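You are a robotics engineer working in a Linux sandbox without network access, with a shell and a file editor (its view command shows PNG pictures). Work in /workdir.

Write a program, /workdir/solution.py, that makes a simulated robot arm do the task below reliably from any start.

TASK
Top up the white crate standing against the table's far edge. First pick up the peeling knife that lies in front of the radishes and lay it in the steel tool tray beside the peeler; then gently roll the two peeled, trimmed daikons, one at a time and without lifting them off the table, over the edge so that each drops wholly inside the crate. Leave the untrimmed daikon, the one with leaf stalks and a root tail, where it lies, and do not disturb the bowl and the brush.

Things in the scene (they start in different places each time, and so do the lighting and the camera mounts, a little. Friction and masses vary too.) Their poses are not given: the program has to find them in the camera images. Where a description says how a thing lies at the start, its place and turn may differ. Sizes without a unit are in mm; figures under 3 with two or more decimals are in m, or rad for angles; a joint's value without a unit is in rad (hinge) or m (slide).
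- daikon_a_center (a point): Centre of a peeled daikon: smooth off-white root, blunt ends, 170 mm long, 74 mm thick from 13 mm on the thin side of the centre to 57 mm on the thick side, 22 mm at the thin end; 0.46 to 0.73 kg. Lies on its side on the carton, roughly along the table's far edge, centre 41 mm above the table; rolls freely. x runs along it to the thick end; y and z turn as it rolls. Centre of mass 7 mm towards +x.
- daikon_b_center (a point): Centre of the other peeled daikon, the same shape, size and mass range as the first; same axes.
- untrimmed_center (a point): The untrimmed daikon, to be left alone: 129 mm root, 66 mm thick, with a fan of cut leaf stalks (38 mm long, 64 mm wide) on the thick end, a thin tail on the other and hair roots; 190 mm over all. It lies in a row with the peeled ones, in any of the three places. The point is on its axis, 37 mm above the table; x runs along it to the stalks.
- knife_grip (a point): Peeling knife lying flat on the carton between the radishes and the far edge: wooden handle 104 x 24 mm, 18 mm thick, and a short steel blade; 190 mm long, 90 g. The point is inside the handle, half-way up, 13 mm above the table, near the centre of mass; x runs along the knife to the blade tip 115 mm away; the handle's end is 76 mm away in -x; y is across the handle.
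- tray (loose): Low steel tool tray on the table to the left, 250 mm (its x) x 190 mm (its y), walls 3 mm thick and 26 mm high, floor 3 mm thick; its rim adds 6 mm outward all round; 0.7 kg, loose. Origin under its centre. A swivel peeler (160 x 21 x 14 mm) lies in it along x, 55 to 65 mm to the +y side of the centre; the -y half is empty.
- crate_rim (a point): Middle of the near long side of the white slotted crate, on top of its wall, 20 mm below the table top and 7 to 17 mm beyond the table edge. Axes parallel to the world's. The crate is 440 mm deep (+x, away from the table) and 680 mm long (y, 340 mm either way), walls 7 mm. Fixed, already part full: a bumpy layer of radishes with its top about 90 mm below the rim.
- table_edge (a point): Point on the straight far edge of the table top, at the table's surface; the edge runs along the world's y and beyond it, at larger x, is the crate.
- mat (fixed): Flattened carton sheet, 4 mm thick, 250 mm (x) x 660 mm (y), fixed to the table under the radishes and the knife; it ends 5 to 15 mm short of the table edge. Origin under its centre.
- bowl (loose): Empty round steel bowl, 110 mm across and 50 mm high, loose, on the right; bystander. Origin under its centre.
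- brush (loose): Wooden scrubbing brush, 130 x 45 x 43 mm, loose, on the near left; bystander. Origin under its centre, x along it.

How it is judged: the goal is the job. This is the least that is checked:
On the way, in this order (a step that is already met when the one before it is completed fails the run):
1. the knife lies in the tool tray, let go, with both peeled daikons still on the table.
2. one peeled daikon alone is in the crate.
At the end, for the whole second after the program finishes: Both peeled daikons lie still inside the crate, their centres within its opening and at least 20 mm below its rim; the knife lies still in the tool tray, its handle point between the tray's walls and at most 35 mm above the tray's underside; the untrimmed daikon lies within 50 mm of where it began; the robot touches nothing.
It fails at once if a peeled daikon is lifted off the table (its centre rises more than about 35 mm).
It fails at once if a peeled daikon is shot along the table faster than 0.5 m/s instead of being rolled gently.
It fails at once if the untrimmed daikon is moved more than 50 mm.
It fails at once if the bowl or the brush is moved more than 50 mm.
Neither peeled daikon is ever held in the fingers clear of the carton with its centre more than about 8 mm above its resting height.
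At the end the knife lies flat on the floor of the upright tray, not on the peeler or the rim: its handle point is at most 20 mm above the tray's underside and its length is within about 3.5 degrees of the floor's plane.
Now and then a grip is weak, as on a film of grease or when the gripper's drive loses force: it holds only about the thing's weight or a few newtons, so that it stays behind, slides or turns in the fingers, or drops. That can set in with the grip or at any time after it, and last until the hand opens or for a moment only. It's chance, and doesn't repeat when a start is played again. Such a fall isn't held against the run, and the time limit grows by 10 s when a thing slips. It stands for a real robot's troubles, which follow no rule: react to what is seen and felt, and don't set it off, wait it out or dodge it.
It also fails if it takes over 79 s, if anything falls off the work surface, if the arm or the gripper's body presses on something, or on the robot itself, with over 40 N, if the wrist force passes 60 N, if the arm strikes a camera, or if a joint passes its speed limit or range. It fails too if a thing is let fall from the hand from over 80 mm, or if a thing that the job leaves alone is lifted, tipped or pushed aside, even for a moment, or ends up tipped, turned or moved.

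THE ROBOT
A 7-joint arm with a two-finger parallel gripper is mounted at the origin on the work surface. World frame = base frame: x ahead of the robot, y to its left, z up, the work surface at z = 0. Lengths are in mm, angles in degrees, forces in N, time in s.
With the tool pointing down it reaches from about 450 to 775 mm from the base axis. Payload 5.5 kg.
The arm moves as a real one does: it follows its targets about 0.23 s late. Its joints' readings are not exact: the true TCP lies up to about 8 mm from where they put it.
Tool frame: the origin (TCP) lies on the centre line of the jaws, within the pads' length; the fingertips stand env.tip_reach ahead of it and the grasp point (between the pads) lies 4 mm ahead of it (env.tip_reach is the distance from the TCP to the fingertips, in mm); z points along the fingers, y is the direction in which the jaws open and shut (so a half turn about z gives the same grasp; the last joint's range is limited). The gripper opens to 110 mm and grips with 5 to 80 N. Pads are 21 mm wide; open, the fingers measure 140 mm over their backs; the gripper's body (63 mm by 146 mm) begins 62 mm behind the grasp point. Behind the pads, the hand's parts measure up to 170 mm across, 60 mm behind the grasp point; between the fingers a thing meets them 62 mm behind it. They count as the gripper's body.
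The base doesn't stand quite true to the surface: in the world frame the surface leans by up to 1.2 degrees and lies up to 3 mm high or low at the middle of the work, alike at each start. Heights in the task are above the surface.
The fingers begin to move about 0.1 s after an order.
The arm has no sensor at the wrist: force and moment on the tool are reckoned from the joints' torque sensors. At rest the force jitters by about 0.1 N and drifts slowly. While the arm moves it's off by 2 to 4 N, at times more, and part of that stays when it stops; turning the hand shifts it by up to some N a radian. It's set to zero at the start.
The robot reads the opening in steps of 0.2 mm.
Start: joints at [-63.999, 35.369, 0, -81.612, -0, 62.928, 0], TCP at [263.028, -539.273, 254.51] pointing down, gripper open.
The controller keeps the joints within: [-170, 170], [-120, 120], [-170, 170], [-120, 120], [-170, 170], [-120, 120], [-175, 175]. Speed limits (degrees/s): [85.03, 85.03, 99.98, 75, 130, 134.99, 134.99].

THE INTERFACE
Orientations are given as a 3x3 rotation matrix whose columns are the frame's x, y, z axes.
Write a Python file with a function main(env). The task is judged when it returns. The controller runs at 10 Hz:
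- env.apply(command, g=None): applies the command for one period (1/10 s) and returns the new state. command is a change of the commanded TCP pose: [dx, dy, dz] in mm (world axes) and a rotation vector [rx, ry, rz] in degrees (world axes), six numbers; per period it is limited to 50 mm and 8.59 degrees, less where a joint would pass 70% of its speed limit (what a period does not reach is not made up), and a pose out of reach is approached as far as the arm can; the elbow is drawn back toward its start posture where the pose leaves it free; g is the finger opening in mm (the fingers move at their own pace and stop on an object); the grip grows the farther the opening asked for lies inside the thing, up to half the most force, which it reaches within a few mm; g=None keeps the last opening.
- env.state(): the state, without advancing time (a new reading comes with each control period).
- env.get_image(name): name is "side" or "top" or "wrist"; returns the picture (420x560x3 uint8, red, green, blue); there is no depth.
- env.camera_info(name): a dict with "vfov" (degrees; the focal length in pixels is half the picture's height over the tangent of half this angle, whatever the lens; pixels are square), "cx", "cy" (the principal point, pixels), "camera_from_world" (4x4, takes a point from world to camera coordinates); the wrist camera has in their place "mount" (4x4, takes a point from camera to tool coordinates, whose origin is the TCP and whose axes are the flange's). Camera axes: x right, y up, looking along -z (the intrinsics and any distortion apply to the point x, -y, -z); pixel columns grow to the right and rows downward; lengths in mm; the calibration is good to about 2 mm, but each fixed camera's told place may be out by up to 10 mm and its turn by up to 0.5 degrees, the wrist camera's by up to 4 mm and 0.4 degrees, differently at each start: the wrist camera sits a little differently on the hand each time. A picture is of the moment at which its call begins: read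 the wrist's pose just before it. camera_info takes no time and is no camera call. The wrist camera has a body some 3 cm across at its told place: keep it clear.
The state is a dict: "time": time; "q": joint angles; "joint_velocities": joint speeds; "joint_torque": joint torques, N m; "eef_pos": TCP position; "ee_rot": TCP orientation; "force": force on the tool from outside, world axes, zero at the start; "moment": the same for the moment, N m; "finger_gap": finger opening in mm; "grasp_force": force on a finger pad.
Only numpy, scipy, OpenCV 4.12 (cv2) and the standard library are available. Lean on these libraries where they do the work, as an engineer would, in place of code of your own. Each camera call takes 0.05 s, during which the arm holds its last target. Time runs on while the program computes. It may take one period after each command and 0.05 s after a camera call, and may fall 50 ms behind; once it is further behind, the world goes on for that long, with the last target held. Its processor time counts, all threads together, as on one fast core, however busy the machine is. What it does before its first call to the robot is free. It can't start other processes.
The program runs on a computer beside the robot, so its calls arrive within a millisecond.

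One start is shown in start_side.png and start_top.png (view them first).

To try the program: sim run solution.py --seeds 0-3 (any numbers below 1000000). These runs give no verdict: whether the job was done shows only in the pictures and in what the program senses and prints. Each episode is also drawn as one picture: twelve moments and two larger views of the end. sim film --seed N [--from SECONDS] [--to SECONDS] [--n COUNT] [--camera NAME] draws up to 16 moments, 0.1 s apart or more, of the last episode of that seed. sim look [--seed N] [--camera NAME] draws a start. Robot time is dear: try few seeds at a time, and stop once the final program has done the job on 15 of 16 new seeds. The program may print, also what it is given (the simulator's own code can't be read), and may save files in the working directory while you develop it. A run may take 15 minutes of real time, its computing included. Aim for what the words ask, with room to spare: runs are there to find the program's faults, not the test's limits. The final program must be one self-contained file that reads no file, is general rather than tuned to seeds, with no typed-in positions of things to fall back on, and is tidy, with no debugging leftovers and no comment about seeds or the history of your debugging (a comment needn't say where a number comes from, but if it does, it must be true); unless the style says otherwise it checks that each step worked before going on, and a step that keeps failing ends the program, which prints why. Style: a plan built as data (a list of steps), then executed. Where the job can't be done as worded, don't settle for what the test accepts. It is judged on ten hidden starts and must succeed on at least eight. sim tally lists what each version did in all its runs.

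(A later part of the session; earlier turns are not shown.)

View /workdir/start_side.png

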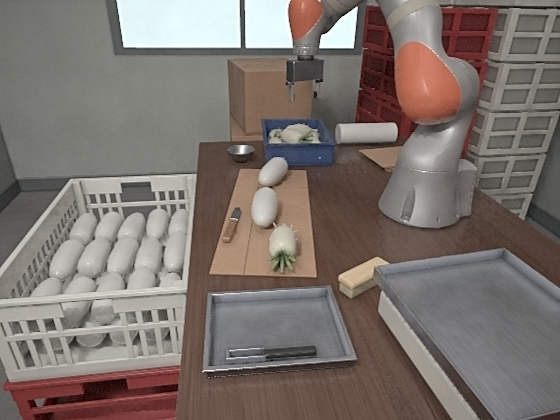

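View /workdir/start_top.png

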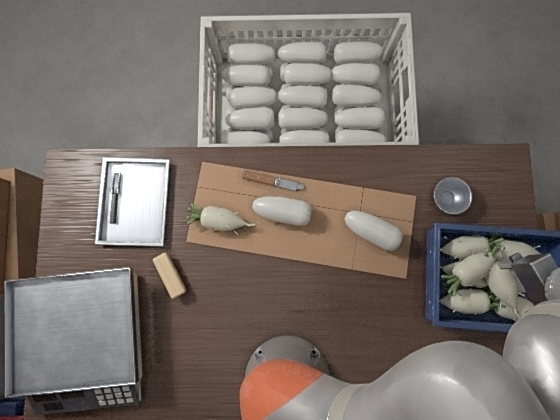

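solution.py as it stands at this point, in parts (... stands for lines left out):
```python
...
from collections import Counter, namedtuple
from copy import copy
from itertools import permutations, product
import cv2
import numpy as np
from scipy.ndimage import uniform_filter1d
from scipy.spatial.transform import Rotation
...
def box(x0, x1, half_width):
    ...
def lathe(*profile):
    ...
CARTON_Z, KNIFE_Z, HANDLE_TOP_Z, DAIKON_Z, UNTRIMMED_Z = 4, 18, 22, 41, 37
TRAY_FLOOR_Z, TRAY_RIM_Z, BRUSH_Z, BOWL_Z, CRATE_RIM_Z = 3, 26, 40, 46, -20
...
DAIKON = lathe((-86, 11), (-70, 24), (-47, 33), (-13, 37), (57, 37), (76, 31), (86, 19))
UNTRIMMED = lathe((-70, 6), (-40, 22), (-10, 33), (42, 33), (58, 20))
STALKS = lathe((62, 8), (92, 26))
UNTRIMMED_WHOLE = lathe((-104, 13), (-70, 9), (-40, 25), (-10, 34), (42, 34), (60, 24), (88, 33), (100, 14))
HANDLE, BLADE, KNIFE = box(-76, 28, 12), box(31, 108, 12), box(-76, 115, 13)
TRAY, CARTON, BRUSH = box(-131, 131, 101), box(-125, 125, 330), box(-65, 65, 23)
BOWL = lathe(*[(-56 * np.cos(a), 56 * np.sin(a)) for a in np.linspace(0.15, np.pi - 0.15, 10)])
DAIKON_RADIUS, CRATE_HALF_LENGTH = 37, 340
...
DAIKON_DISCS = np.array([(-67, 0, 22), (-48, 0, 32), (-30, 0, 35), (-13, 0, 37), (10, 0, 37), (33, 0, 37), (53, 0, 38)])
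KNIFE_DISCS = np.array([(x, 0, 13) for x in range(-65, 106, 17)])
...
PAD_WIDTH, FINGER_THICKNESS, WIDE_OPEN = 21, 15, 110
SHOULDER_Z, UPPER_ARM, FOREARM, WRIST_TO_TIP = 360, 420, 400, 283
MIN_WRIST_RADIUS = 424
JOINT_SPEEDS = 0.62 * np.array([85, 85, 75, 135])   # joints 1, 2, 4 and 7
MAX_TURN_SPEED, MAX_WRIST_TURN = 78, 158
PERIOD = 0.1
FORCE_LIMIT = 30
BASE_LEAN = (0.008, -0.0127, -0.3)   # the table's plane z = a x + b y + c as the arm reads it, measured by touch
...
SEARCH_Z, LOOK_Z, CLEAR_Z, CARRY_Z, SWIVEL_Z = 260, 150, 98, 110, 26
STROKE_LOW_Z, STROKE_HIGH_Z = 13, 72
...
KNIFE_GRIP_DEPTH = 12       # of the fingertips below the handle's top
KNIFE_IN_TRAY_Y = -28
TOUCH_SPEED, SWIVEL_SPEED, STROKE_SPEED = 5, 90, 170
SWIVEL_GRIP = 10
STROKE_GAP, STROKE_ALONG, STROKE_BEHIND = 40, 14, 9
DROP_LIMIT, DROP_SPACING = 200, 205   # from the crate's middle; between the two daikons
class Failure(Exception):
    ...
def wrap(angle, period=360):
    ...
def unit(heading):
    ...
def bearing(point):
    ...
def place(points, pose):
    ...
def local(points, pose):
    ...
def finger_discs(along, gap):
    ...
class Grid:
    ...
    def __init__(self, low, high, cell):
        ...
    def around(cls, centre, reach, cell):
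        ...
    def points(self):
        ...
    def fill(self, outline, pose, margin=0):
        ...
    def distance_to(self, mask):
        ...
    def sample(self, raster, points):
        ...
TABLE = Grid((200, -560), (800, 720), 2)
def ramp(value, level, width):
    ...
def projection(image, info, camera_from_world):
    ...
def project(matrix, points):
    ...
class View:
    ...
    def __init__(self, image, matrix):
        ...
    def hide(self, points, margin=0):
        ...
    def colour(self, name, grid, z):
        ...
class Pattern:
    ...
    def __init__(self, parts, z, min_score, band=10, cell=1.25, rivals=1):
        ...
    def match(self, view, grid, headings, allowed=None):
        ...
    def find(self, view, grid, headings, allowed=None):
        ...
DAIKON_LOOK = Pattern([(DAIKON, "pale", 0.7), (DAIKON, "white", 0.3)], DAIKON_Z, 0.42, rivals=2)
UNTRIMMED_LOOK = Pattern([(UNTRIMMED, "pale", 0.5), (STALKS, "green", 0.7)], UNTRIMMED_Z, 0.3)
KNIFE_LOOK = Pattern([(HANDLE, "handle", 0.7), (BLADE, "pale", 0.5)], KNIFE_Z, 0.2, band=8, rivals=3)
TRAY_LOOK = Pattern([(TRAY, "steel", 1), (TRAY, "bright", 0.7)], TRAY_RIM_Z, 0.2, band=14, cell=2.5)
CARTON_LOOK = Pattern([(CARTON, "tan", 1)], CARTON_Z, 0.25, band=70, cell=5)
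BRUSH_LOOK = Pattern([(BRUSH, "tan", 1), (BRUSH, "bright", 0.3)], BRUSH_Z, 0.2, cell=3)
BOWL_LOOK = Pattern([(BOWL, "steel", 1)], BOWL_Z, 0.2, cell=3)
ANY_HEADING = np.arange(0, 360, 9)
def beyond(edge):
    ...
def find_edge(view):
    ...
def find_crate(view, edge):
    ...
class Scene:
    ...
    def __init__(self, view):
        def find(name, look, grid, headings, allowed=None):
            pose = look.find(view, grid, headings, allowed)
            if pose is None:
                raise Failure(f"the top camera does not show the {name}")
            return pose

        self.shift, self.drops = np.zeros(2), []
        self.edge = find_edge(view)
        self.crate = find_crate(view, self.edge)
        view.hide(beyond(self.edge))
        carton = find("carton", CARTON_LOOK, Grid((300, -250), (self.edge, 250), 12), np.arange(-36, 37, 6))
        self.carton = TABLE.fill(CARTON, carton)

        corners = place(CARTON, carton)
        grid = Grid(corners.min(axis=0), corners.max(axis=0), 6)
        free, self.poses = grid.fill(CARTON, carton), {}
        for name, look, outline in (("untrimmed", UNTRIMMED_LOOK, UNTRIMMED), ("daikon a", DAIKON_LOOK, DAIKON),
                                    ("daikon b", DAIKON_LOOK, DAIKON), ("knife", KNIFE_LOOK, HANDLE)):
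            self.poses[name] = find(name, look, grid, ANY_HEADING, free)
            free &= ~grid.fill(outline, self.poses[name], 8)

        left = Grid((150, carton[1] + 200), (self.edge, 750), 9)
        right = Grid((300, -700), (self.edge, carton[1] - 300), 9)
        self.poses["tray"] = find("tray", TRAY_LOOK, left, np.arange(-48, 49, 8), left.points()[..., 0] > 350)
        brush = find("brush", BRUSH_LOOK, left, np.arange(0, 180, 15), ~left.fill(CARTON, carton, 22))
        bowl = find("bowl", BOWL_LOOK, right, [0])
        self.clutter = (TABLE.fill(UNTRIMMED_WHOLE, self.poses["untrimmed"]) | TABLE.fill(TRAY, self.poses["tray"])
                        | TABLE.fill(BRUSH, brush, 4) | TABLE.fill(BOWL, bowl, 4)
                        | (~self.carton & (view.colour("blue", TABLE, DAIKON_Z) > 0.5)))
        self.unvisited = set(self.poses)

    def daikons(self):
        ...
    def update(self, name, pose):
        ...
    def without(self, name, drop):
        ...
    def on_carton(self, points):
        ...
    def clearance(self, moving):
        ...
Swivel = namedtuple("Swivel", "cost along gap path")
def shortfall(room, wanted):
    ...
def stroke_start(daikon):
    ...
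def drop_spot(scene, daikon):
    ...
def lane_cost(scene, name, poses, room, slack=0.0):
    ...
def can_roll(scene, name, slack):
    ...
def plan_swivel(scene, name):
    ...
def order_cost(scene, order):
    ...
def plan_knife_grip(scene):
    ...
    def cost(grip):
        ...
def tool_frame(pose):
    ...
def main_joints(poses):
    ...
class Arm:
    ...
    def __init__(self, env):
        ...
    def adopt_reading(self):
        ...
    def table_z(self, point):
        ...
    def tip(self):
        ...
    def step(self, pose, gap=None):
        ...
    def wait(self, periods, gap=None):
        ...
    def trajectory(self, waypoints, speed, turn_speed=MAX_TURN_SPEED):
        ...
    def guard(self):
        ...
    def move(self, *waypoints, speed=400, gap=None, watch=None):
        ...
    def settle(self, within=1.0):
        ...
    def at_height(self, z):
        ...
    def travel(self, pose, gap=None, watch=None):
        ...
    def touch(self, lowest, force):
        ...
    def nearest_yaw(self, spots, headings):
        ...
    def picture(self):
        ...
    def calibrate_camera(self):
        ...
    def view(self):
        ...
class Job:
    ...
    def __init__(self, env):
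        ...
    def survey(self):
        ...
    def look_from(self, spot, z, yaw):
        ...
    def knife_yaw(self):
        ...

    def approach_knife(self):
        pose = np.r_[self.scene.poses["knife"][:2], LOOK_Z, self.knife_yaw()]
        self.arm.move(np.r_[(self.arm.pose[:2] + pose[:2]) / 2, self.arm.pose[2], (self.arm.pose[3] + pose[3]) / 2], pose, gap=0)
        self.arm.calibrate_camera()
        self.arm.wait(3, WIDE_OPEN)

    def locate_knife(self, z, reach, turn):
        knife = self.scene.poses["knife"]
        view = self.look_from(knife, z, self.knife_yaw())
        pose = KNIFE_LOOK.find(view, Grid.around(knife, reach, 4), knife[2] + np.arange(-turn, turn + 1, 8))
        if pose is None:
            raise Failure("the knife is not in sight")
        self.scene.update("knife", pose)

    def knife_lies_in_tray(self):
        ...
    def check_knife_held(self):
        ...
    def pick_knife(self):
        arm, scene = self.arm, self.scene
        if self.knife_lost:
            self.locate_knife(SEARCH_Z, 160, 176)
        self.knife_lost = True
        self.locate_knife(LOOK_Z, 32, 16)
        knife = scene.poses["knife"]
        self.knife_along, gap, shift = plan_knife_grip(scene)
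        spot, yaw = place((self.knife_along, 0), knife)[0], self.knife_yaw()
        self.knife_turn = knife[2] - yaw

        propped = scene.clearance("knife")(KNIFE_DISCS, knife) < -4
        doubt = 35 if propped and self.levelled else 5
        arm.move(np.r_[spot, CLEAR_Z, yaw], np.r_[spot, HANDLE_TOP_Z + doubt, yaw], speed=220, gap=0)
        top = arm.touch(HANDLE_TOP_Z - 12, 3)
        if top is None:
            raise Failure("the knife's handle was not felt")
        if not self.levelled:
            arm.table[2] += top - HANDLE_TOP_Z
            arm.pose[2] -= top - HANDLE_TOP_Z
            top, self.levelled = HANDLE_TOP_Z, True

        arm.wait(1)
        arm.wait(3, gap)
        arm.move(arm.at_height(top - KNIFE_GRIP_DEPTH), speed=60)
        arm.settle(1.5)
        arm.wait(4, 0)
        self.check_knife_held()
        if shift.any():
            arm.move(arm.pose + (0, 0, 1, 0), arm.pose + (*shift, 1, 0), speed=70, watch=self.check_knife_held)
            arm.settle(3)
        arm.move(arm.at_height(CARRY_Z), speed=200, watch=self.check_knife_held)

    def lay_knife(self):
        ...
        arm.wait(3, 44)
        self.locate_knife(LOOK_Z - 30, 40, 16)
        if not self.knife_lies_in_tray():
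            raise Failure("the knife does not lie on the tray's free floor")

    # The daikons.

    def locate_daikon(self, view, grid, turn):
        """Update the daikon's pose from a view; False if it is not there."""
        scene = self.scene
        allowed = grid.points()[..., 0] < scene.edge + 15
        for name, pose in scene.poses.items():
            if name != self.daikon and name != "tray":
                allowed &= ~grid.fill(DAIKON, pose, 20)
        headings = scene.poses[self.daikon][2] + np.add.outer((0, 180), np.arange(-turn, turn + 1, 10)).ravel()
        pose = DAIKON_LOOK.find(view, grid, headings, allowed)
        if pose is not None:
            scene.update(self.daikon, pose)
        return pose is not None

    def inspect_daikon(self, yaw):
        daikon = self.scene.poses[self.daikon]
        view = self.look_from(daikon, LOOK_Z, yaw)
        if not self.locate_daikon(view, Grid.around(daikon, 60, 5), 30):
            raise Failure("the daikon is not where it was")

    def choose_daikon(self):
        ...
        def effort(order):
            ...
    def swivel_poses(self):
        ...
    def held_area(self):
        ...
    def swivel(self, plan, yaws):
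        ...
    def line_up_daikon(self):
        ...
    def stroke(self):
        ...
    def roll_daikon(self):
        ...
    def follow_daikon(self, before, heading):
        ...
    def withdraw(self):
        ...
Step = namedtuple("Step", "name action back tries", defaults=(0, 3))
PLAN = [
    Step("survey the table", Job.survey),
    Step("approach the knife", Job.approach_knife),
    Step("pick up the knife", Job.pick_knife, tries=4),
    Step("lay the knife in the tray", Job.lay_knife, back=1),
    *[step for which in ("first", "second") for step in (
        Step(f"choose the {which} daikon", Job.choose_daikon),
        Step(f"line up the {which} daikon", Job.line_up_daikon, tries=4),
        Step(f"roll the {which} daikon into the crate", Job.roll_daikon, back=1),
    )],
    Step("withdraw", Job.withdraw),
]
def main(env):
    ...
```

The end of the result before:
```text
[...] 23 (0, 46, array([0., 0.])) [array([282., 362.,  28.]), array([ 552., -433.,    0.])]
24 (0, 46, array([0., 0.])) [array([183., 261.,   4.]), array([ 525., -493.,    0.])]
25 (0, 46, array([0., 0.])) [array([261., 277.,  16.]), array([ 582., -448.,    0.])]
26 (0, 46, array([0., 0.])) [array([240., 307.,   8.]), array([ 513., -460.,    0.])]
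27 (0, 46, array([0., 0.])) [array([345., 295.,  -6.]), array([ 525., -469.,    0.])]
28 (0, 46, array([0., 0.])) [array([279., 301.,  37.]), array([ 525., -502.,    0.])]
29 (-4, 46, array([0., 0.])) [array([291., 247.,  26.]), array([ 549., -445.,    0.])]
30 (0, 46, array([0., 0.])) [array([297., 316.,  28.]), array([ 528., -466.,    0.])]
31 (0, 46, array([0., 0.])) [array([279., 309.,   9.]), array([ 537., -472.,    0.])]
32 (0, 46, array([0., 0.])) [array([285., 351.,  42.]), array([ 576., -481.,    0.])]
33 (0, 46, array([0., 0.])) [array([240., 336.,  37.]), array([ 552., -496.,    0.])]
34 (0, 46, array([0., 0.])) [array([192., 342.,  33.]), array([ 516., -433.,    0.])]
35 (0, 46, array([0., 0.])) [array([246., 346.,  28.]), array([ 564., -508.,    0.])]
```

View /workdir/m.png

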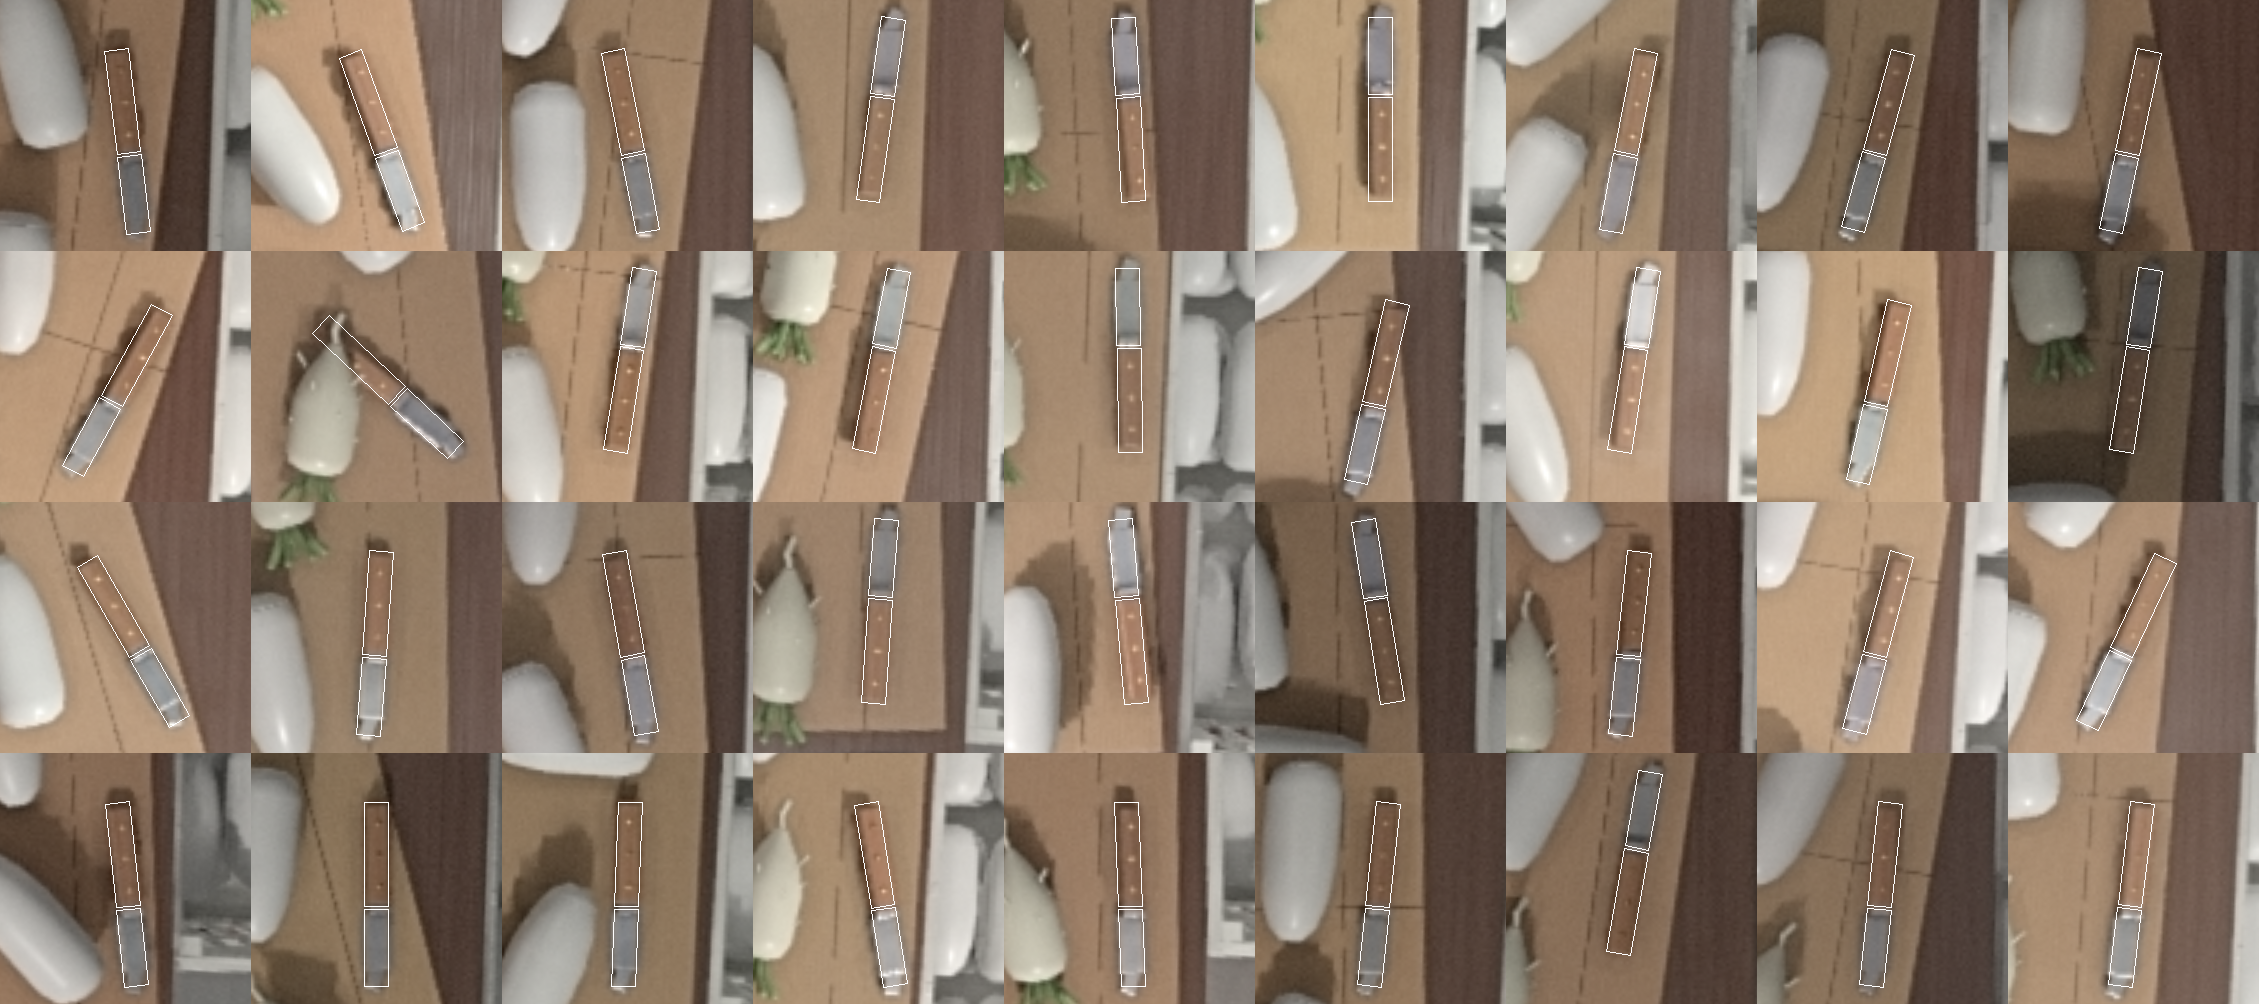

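```bash
cd /workdir; sed -i 's/left = Grid((150, carton\[1\] + 200)/left = Grid((150, carton[1] + 100)/' solution.py
cat > hooks.txt <<'E'

import pickle, os
np.set_printoptions(precision=1,suppress=True,linewidth=200)
_main=main
def main(env):
    T=lambda: round(env.state()['time'],1)
    LOG=[];PICS=[];cur=['']; J=[]
    def wrapm(cls,name,show=None):
        f=getattr(cls,name)
        def g(self,*a,**k):
            t=T(); old=cur[0]; cur[0]=name; n=len(LOG)
            try:
                r=f(self,*a,**k)
                if show: print(f'  {t}-{T()} {name}',show(self,a,r,LOG[n:]))
                return r
            finally: cur[0]=old
        setattr(cls,name,g)
    os_=Arm.step
    def step(self,pose,gap=None):
        os_(self,pose,gap); s=self.state; LOG.append((s['time'],cur[0],np.array(pose),self.tip(),s['force'],s['finger_gap'],s['grasp_force'],s['q']))
    Arm.step=step
    of=Pattern.find
    om=Pattern.match; last=[0]
    def match(self,*a):
        r=om(self,*a); last[0]=r[0][0]; return r
    Pattern.match=match
    ov=View.__init__
    def vi(self,image,matrix): ov(self,image,matrix); self.image=image
    View.__init__=vi
    def find(self,view,*a):
        r=of(self,view,*a); kind=[k for k,v in globals().items() if v is self][0]
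        PICS.append((T(),kind,view.image,view.matrix,r,last[0],self.z)); return r
    Pattern.find=find
    F=lambda L: np.array([l[4] for l in L])
    wrapm(Arm,'touch',lambda s,a,r,L:(r and round(r,1)))
    wrapm(Job,'locate_knife',lambda s,a,r,L:(s.scene.poses['knife'],round(last[0],2)))
    wrapm(Job,'locate_daikon',lambda s,a,r,L:(r and s.scene.poses[s.daikon],round(last[0],2),'drop',round(drop_spot(s.scene,s.scene.poses[s.daikon]))))
    AR=[]; oa=Job.held_area
    def ha(self): AR.append(oa(self)); return AR[-1]
    Job.held_area=ha
    def sw(s,a,r,L):
        m=(a[0].along,a[0].gap,a[0].path.round().tolist(),'Fz',F(L)[:,2].min().round(),F(L)[:,2].max().round(),'area',min(AR),max(AR)); AR.clear(); return m
    wrapm(Job,'swivel',sw)
    wrapm(Job,'stroke',lambda s,a,r,L:('Fmax',np.linalg.norm(F(L),axis=1).max().round(1)))
    for i,st in enumerate(PLAN):
        def act(job,st=st):
            J[:]=[job]; t=T()
            try: st.action(job)
            finally: print(f'{t}-{T()} {st.name}', (f'edge {job.scene.edge:.0f} crate {job.scene.crate:.0f} shift {job.scene.shift}' if 'pick' in st.name else ''))
            if 'roll' in st.name or 'lay' in st.name: dump()
        PLAN[i]=st._replace(action=act)
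    def dump(): pass
    tag=int(abs(env.camera_info('top')['cx']*1000))%100000; print('tag',tag)
    try: _main(env)
    finally: pickle.dump((LOG,PICS),open(f'data/run_{tag}.pkl','wb'))
E
cat > r.sh <<'E'
cat solution.py hooks.txt > dbg.py; sim run dbg.py --seeds $1 | sed 's/np.float64//g; s/np.int32//g; s/array//g'
E
bash r.sh 7
```

```text
seed 7: ran (36.71 s, 1.11 s of it while the program computed)
  peaks (forces smoothed over 0.04 s; joint_speed as a share of its limit): {'wrist_N': 29.83, 'joint_speed': 0.6}
  printed:
    tag 76565
    0.0-0.4 survey the table 
    0.4-2.1 approach the knife 
      2.1-2.1 locate_knife (([ 591.5, -146.4,  105. ]), 0.72)
      2.7-4.7 touch 21.4
    2.1-6.6 pick up the knife edge 689 crate -42 shift [5.2 1.5]
      9.3-11.6 touch 10.7
      11.9-12.7 locate_knife (([520.7, 473.3, 171. ]), 0.28)
    6.6-12.7 lay the knife in the tray 
    12.7-12.8 choose the first daikon 
      14.9-14.9 locate_daikon (([ 478.5, -143.9,  -75. ]), 0.82, 'drop', -42)
    12.8-14.9 line up the first daikon 
      14.9-16.6 stroke ('Fmax', (7.9))
      17.3-17.4 locate_daikon (([ 564.2, -120.6,  -75. ]), 0.85, 'drop', -42)
      17.4-19.0 stroke ('Fmax', (3.5))
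      19.7-19.8 locate_daikon (([ 605.6, -108.4,  -75. ]), 0.74, 'drop', -40)
      19.8-21.5 stroke ('Fmax', (5.3))
      22.1-22.2 locate_daikon (False, 0.16, 'drop', -40)
    14.9-22.2 roll the first daikon into the crate 
    22.2-22.2 choose the second daikon 
      23.3-23.4 locate_daikon (([451. ,  82.8,  14. ]), 0.87, 'drop', -902)
      23.4-28.4 swivel (28, 96, [[451.0, 83.0, 14.0], [472.0, 61.0, 14.0], [526.0, 128.0, 90.0]], 'Fz', (-2.0), (7.0), 'area', (3014), (3068))
      29.9-29.9 locate_daikon (([523.5, 130.3,  90. ]), 0.84, 'drop', 172)
    22.2-29.9 line up the second daikon 
      29.9-31.6 stroke ('Fmax', (6.9))
      32.4-32.5 locate_daikon (([663.5, 131.6,  91. ]), 0.59, 'drop', 174)
      32.5-34.0 stroke ('Fmax', (4.1))
      34.6-34.7 locate_daikon (False, 0.16, 'drop', 174)
    29.9-34.7 roll the second daikon into the crate 
    34.7-35.4 withdraw 
    Done: the knife is in the tray and both peeled daikons went into the crate.
seed 7 drawn, picture: /workdir/pics/film_11_7.png
1 run
```

View /workdir/pics/film_11_7.png

```bash
cd /workdir; cat > show.py <<'E'
from solution import *
import pickle,sys
out=[]
for tag in sys.argv[1:]:
  LOG,PICS=pickle.load(open(f'data/run_{tag}.pkl','rb'))
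  for t,kind,im,M,r,sc,z in PICS:
    if t<1.2: continue
    o=np.ascontiguousarray(im[...,::-1])
    if r is not None:
        q=place({'K':KNIFE,'D':DAIKON,'U':UNTRIMMED}[kind[0]],r); cv2.polylines(o,[np.int32(project(M,np.c_[q,np.full(len(q),z)])+.5)],True,(255,255,0))
    cv2.putText(o,f'{tag} {t} {sc:.2f}',(5,410),0,.8,(0,255,255),2); out.append(cv2.resize(o,(420,315),interpolation=cv2.INTER_AREA))
while len(out)%5: out.append(out[0]*0)
cv2.imwrite('m.png',np.vstack([np.hstack(out[k:k+5]) for k in range(0,len(out),5)]))
E
python3 show.py 76565; python3 -c "
import pickle,numpy as np
np.set_printoptions(precision=1,suppress=True,linewidth=200)
L,_=pickle.load(open('data/run_76565.pkl','rb'))
for l in L:
  if 3.8<l[0]<6.7 or 10.8<l[0]<12 or 15.6<l[0]<17.2 or 24.3<l[0]<28.6: print(round(l[0],2),l[1][:6],*l[2:5],round(l[5],1),round(l[6],1))"
```

View /workdir/m.png

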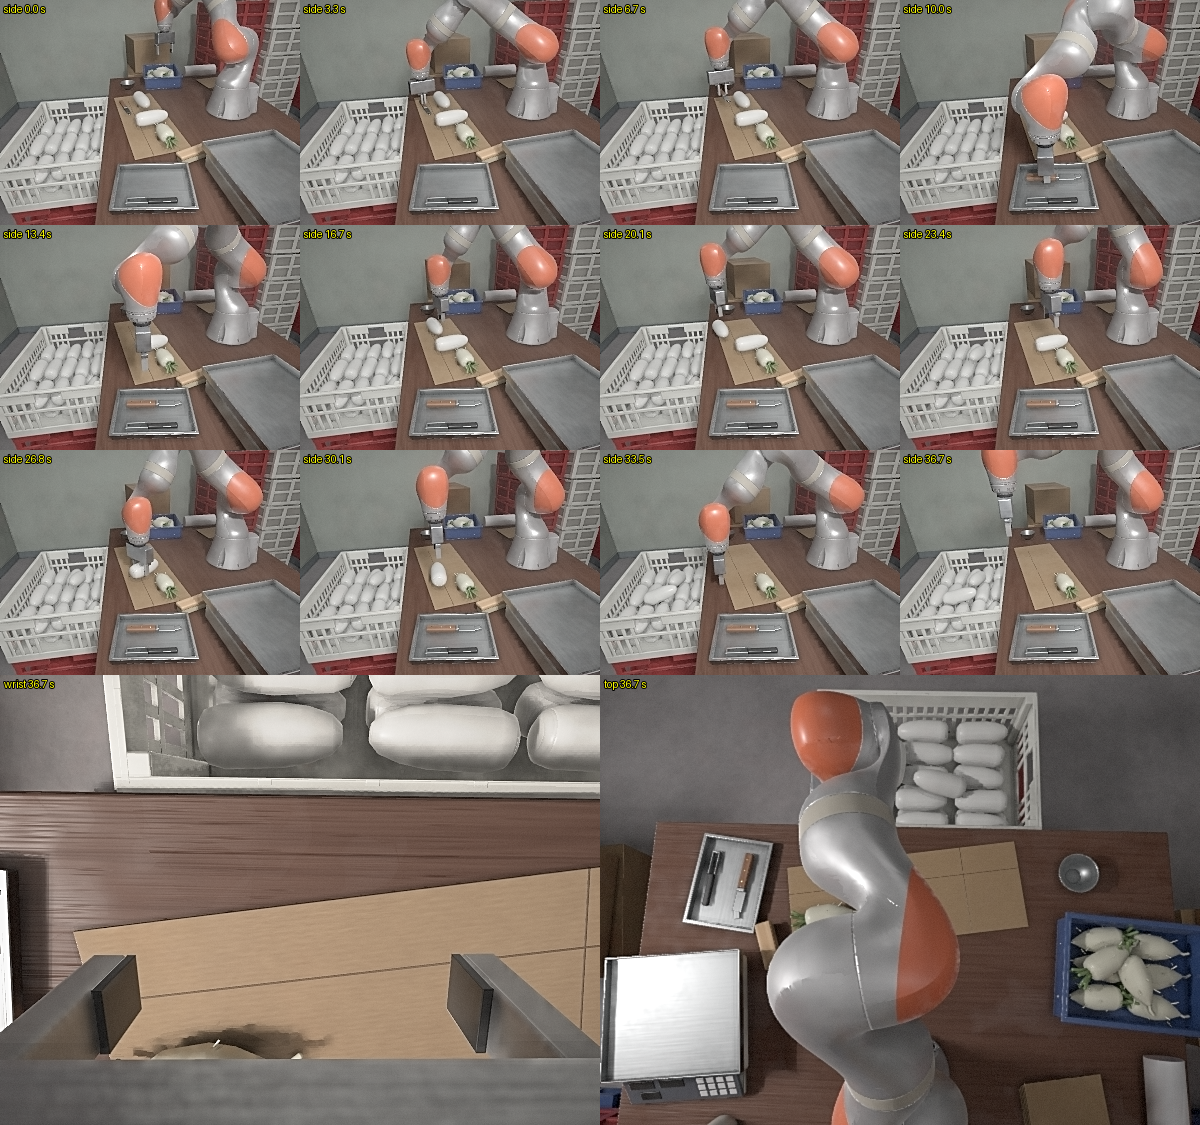

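```text
3.81 touch [ 591.5 -146.4   24.   -75. ] [ 591.5 -146.4   25.1] [-0.1 -0.9 -0.3] 0.5 0.0
3.91 touch [ 591.5 -146.4   23.5  -75. ] [ 591.5 -146.4   24.6] [-0.3 -0.6 -0.2] 0.5 0.0
4.01 touch [ 591.5 -146.4   23.   -75. ] [ 591.5 -146.4   24.1] [-0.2 -0.4 -0.4] 0.5 0.0
4.11 touch [ 591.5 -146.4   22.5  -75. ] [ 591.5 -146.4   23.6] [ 0.1 -0.2 -0.3] 0.5 0.0
4.21 touch [ 591.5 -146.4   22.   -75. ] [ 591.5 -146.4   23.1] [-0.2 -0.4 -0.5] 0.5 0.0
4.31 touch [ 591.5 -146.4   21.5  -75. ] [ 591.5 -146.4   22.6] [-0.2 -0.7  0. ] 0.5 0.0
4.41 touch [ 591.5 -146.4   21.   -75. ] [ 591.5 -146.4   22.1] [-0.3 -0.5 -0. ] 0.5 0.0
4.51 touch [ 591.5 -146.4   20.5  -75. ] [ 591.5 -146.4   21.6] [-0.  -0.2  2.5] 0.5 1.5
4.61 touch [ 591.5 -146.4   20.   -75. ] [ 591.6 -146.4   21.4] [-5.5  1.7 19.6] 0.5 9.8
4.71 touch [ 591.5 -146.4   23.4  -75. ] [ 591.7 -146.4   21.3] [-9.   2.6 30.7] 0.5 15.2
4.81  [ 591.5 -146.4   24.   -75. ] [ 591.6 -146.4   22.3] [-0.3  0.   0.3] 0.5 0.1
4.91  [ 591.5 -146.4   24.   -75. ] [ 591.6 -146.4   23.1] [ 0.1 -0.2  0.1] 0.5 0.0
5.01  [ 591.5 -146.4   24.   -75. ] [ 591.6 -146.4   23.6] [ 0.1 -0.3  0.3] 26.4 0.0
5.11  [ 591.5 -146.4   24.   -75. ] [ 591.5 -146.5   23.9] [ 0.3 -0.3  0.2] 43.6 0.0
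5.21  [ 591.5 -146.4   19.3  -75. ] [ 591.6 -146.4   23.9] [ 0.2 -0.2  0.7] 45.8 0.0
5.31  [ 591.5 -146.4   14.7  -75. ] [ 591.6 -146.5   22.5] [-0.3 -0.4  0.9] 45.9 0.0
5.41  [ 591.5 -146.4   10.   -75. ] [ 591.6 -146.5   19.2] [ 0.3 -0.1  0.6] 46.1 0.0
5.51  [ 591.5 -146.4   10.   -75. ] [ 591.6 -146.4   15.2] [-0.3  0.3 -0.1] 46.1 0.0
5.61  [ 591.5 -146.4   10.   -75. ] [ 591.5 -146.4   12.3] [-0.8  0.3 -0.5] 46.1 0.0
5.71  [ 591.5 -146.4   10.   -75. ] [ 591.5 -146.4   10.9] [ 0.2 -0.   0.4] 46.1 0.0
5.81  [ 591.5 -146.4   10.   -75. ] [ 591.5 -146.4   10.4] [0.2 0.  0.6] 46.1 0.0
5.91  [ 591.5 -146.4   10.   -75. ] [ 591.5 -146.4   10.1] [-0.3  0.4  2.5] 23.9 39.7
6.01  [ 591.5 -146.4   10.   -75. ] [ 591.6 -146.4   10.1] [-0.7  0.4  4.3] 23.7 39.6
6.11  [ 591.5 -146.4   10.   -75. ] [ 591.6 -146.4   10.1] [-1.   0.6  5. ] 23.7 39.6
6.21  [ 591.5 -146.4   30.   -75. ] [ 591.5 -146.4   10.3] [ 0.   0.4 -2.3] 23.7 39.6
6.31  [ 591.5 -146.4   50.   -75. ] [ 591.3 -146.4   16.5] [-0.6  0.4 -2.6] 23.7 39.6
6.41  [ 591.5 -146.4   70.   -75. ] [ 591.5 -146.4   30.3] [-0.4 -0.6 -1.7] 23.7 39.6
6.51  [ 591.5 -146.4   90.   -75. ] [ 591.8 -146.5   47.8] [ 0.1 -0.4 -1.2] 23.7 39.6
6.61  [ 591.5 -146.4  110.   -75. ] [ 591.9 -146.5   66.9] [ 0.7 -0.5  0.4] 23.7 39.6
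10.81 touch [522.2 473.3  13.   -7. ] [522.2 473.3  14. ] [-1.6  1.   0.2] 23.7 39.6
10.91 touch [522.2 473.3  12.5  -7. ] [522.2 473.3  13.6] [-1.3  1.2  0.2] 23.7 39.6
11.01 touch [522.2 473.3  12.   -7. ] [522.2 473.3  13.1] [-1.   1.4  0. ] 23.7 39.6
11.11 touch [522.2 473.3  11.5  -7. ] [522.2 473.3  12.6] [-1.   1.  -0.2] 23.7 39.6
11.21 touch [522.2 473.3  11.   -7. ] [522.2 473.3  12.1] [-0.9  1.5 -0.1] 23.7 39.6
11.31 touch [522.2 473.3  10.5  -7. ] [522.2 473.3  11.6] [-0.7  1.   0.3] 23.7 39.6
11.41 touch [522.2 473.3  10.   -7. ] [522.2 473.3  11.1] [-0.5  0.4 -0.1] 23.7 39.6
11.51 touch [522.2 473.3   9.5  -7. ] [522.3 473.3  10.7] [-1.8 -1.1  9.2] 23.7 39.6
11.61 touch [522.2 473.3  12.7  -7. ] [522.3 473.4  10.6] [-2.7 -1.9 15.5] 23.7 39.6
11.71  [522.2 473.3  12.7  -7. ] [522.3 473.4  11. ] [-0.1  0.4 -0. ] 23.7 39.6
11.81  [522.2 473.3  12.7  -7. ] [522.2 473.3  11.9] [-0.3  0.3  0.4] 40.0 0.0
11.91  [522.2 473.3  12.7  -7. ] [522.2 473.3  12.4] [-0.4  0.4 -0. ] 43.5 0.0
15.65 stroke [ 427.6 -172.1   13.    15. ] [ 429.6 -171.7   53.9] [-2.1 -0.6  0.5] 40.0 0.0
15.75 stroke [ 427.6 -172.1   13.    15. ] [ 428.7 -172.    35.5] [-2.1  0.7 -1.2] 40.0 0.0
15.85 stroke [ 427.6 -172.1   13.    15. ] [ 427.9 -172.    22.7] [-2.6  2.1 -0.7] 40.0 0.0
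15.95 stroke [ 427.6 -172.1   13.    15. ] [ 427.7 -172.    16.9] [-2.   1.2  0.4] 40.0 0.0
16.05 stroke [ 439.1 -169.    19.2   15. ] [ 427.7 -172.    14.6] [-2.8  0.1  0.3] 40.0 0.0
16.15 stroke [ 448.8 -166.4   29.8   15. ] [ 431.3 -171.1   15.7] [-3.1  1.  -1. ] 40.0 0.0
16.25 stroke [ 458.5 -163.8   40.3   15. ] [ 438.7 -169.2   20.9] [-7.2 -1.1 -3.1] 40.0 4.2
16.35 stroke [ 468.1 -161.2   50.9   15. ] [ 447.4 -166.9   29.1] [-4.3 -0.4  0.6] 40.0 0.8
16.45 stroke [ 477.8 -158.6   61.4   15. ] [ 457.  -164.5   38.7] [-1.8  0.4 -0.8] 40.0 0.0
16.55 stroke [ 487.5 -156.    72.    15. ] [ 466.6 -161.9   48.9] [-2.5  1.4 -1. ] 40.0 0.0
16.65  [ 487.5 -156.    98.    15. ] [ 476.1 -159.4   59.5] [-1.5  0.6 -2.3] 40.0 0.0
16.75  [ 515.6 -143.3  116.7   15. ] [ 483.1 -157.4   74.8] [-3.6 -0.2 -1.7] 40.0 0.0
16.85  [ 541.5 -131.5  134.    15. ] [ 495.4 -153.    93.4] [-3.5 -1.  -0.6] 66.0 0.0
16.95  [ 565.5 -120.6  150.    15. ] [ 515.6 -144.6  111.7] [-3.5 -1.   0. ] 101.2 0.0
17.05  [ 565.5 -120.6  150.    15. ] [ 538.3 -134.5  129. ] [0.3 1.2 0.8] 108.9 0.0
17.15  [ 565.5 -120.6  150.    15. ] [ 554.1 -126.8  140.8] [-0.6  0.7  1.2] 109.9 0.0
24.31 swivel [478.2  89.6  26.   14. ] [478.6  89.7  64. ] [-1.7  0.7  2. ] 96.0 0.0
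24.41 swivel [478.2  89.6  26.   14. ] [478.6  89.7  47.1] [-1.  -0.  -2.3] 96.0 0.0
24.51 swivel [478.2  89.6  26.   14. ] [478.3  89.6  35.2] [-2.  -0.6 -0.9] 96.0 0.0
24.61 swivel [478.2  89.6  26.   14. ] [478.2  89.6  29.7] [-2.4  0.6 -0.2] 96.0 0.0
24.71 swivel [478.2  89.6  26.   14. ] [478.2  89.6  27.4] [-2.4 -0.   1.1] 96.0 0.0
24.81 swivel [478.2  89.6  26.   14. ] [478.2  89.6  26.6] [-2.   0.3  1.2] 96.0 0.0
24.91 swivel [478.2  89.6  26.   14. ] [478.2  89.6  26.2] [-1.8  0.   1.5] 92.6 0.0
25.01 swivel [478.2  89.6  26.   14. ] [478.2  89.6  26.1] [-1.5  0.   1.6] 88.5 0.0
25.11 swivel [478.2  89.6  26.   14. ] [478.2  89.6  26. ] [-1.7 -0.2  1.6] 84.6 0.0
25.21 swivel [478.2  89.6  26.   14. ] [478.2  89.6  26. ] [-1.7  0.1  1.6] 80.6 0.0
25.31 swivel [478.2  89.6  26.   14. ] [478.2  89.6  26. ] [-1.8  0.1  1.6] 76.6 0.0
25.41 swivel [478.2  89.6  26.   14. ] [478.2  89.7  26. ] [-2.3  1.3  3.2] 72.9 39.6
25.51 swivel [478.2  89.6  26.   14. ] [478.2  89.7  26. ] [-2.3  1.4  3.3] 72.9 40.0
25.61 swivel [478.2  89.6  26.   14. ] [478.2  89.7  26. ] [-2.2  1.3  3.5] 72.9 40.0
25.71 swivel [478.2  89.6  26.   14. ] [478.2  89.7  26. ] [-2.3  1.1  3.3] 73.2 10.4
25.86 swivel [484.2  83.4  26.   14. ] [478.2  89.5  26. ] [-4.2  2.6  4. ] 73.2 10.4
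25.96 swivel [490.1  77.3  26.   14. ] [480.   87.8  26. ] [-5.4  3.5  4. ] 73.2 10.2
26.06 swivel [496.1  71.1  26.   14. ] [484.2  83.5  26. ] [-4.8  2.8  2.8] 73.2 10.1
26.16 swivel [500.5  71.5  26.   16.6] [489.4  78.2  26. ] [-5.2  2.5  1.3] 73.2 10.1
26.31 swivel [503.4  78.5  26.   21.9] [496.5  73.4  26. ] [-5.2  0.9  2.1] 73.2 10.0
26.41 swivel [506.1  85.4  26.   27.1] [499.6  74.4  26. ] [-5.7 -2.4  5. ] 73.2 10.0
26.51 swivel [508.5  92.2  26.   32.4] [502.6  78.7  26. ] [-4.8 -3.9  6.3] 73.2 10.0
26.61 swivel [510.8  98.9  26.1  37.6] [505.3  84.5  26. ] [-4.3 -4.6  7. ] 73.2 10.0
26.76 swivel [512.9 105.5  26.2  42.8] [508.8  93.6  26.1] [-3.8 -3.   4.7] 73.2 10.0
26.86 swivel [514.8 111.9  26.2  48.1] [510.6  98.7  26.1] [-3.5 -3.9  3.7] 73.2 10.0
26.96 swivel [516.6 118.   26.2  53.3] [512.5 104.5  26.1] [-4.2 -3.7  3. ] 73.2 10.0
27.06 swivel [518.2 124.1  26.2  58.6] [514.3 110.6  26.2] [-3.3 -3.1  2.9] 73.2 10.0
27.21 swivel [519.7 129.9  26.2  63.8] [516.8 119.1  26.2] [-3.5 -3.8  2.9] 73.2 10.0
27.31 swivel [521.1 135.6  26.2  69. ] [518.  123.8  26.2] [-3.4 -4.1  3. ] 73.2 10.0
27.41 swivel [522.4 140.9  26.2  74.3] [519.4 129.   26.2] [-4.1 -3.9  2.9] 73.2 10.0
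27.51 swivel [523.7 146.1  26.2  79.5] [520.7 134.3  26.2] [-4.  -3.1  3.2] 73.2 10.0
27.66 swivel [524.9 151.   26.2  84.8] [522.6 141.8  26.2] [-3.7 -4.5  3.7] 73.2 10.0
27.76 swivel [526.  155.8  26.2  90. ] [523.6 145.8  26.2] [-3.8 -5.7  4.6] 73.2 10.0
27.86 swivel [526.  155.8  26.3  90. ] [524.7 150.1  26.2] [-3.5 -4.3  4.5] 73.2 10.0
27.96 swivel [526.  155.8  26.3  90. ] [525.4 153.3  26.3] [-3.7 -4.3  4.1] 73.2 10.0
28.11 swivel [526.  155.8  26.3  90. ] [525.8 155.   26.3] [-3.8 -4.2  2.3] 73.2 10.0
28.21 swivel [526.  155.8  26.3  90. ] [525.9 155.4  26.3] [-3.8 -4.   2. ] 73.2 10.0
28.31 swivel [526.  155.8  26.3  90. ] [526.  155.7  26.3] [-2.7 -1.6  0.7] 91.2 0.0
28.41 swivel [526.  155.8  26.3  90. ] [526.  155.8  26.3] [-2.8 -1.7  0.6] 95.4 0.0
28.51  [526.  155.8  62.1  90. ] [525.9 155.8  26.8] [-2.6 -1.6 -2.7] 95.9 0.0
```

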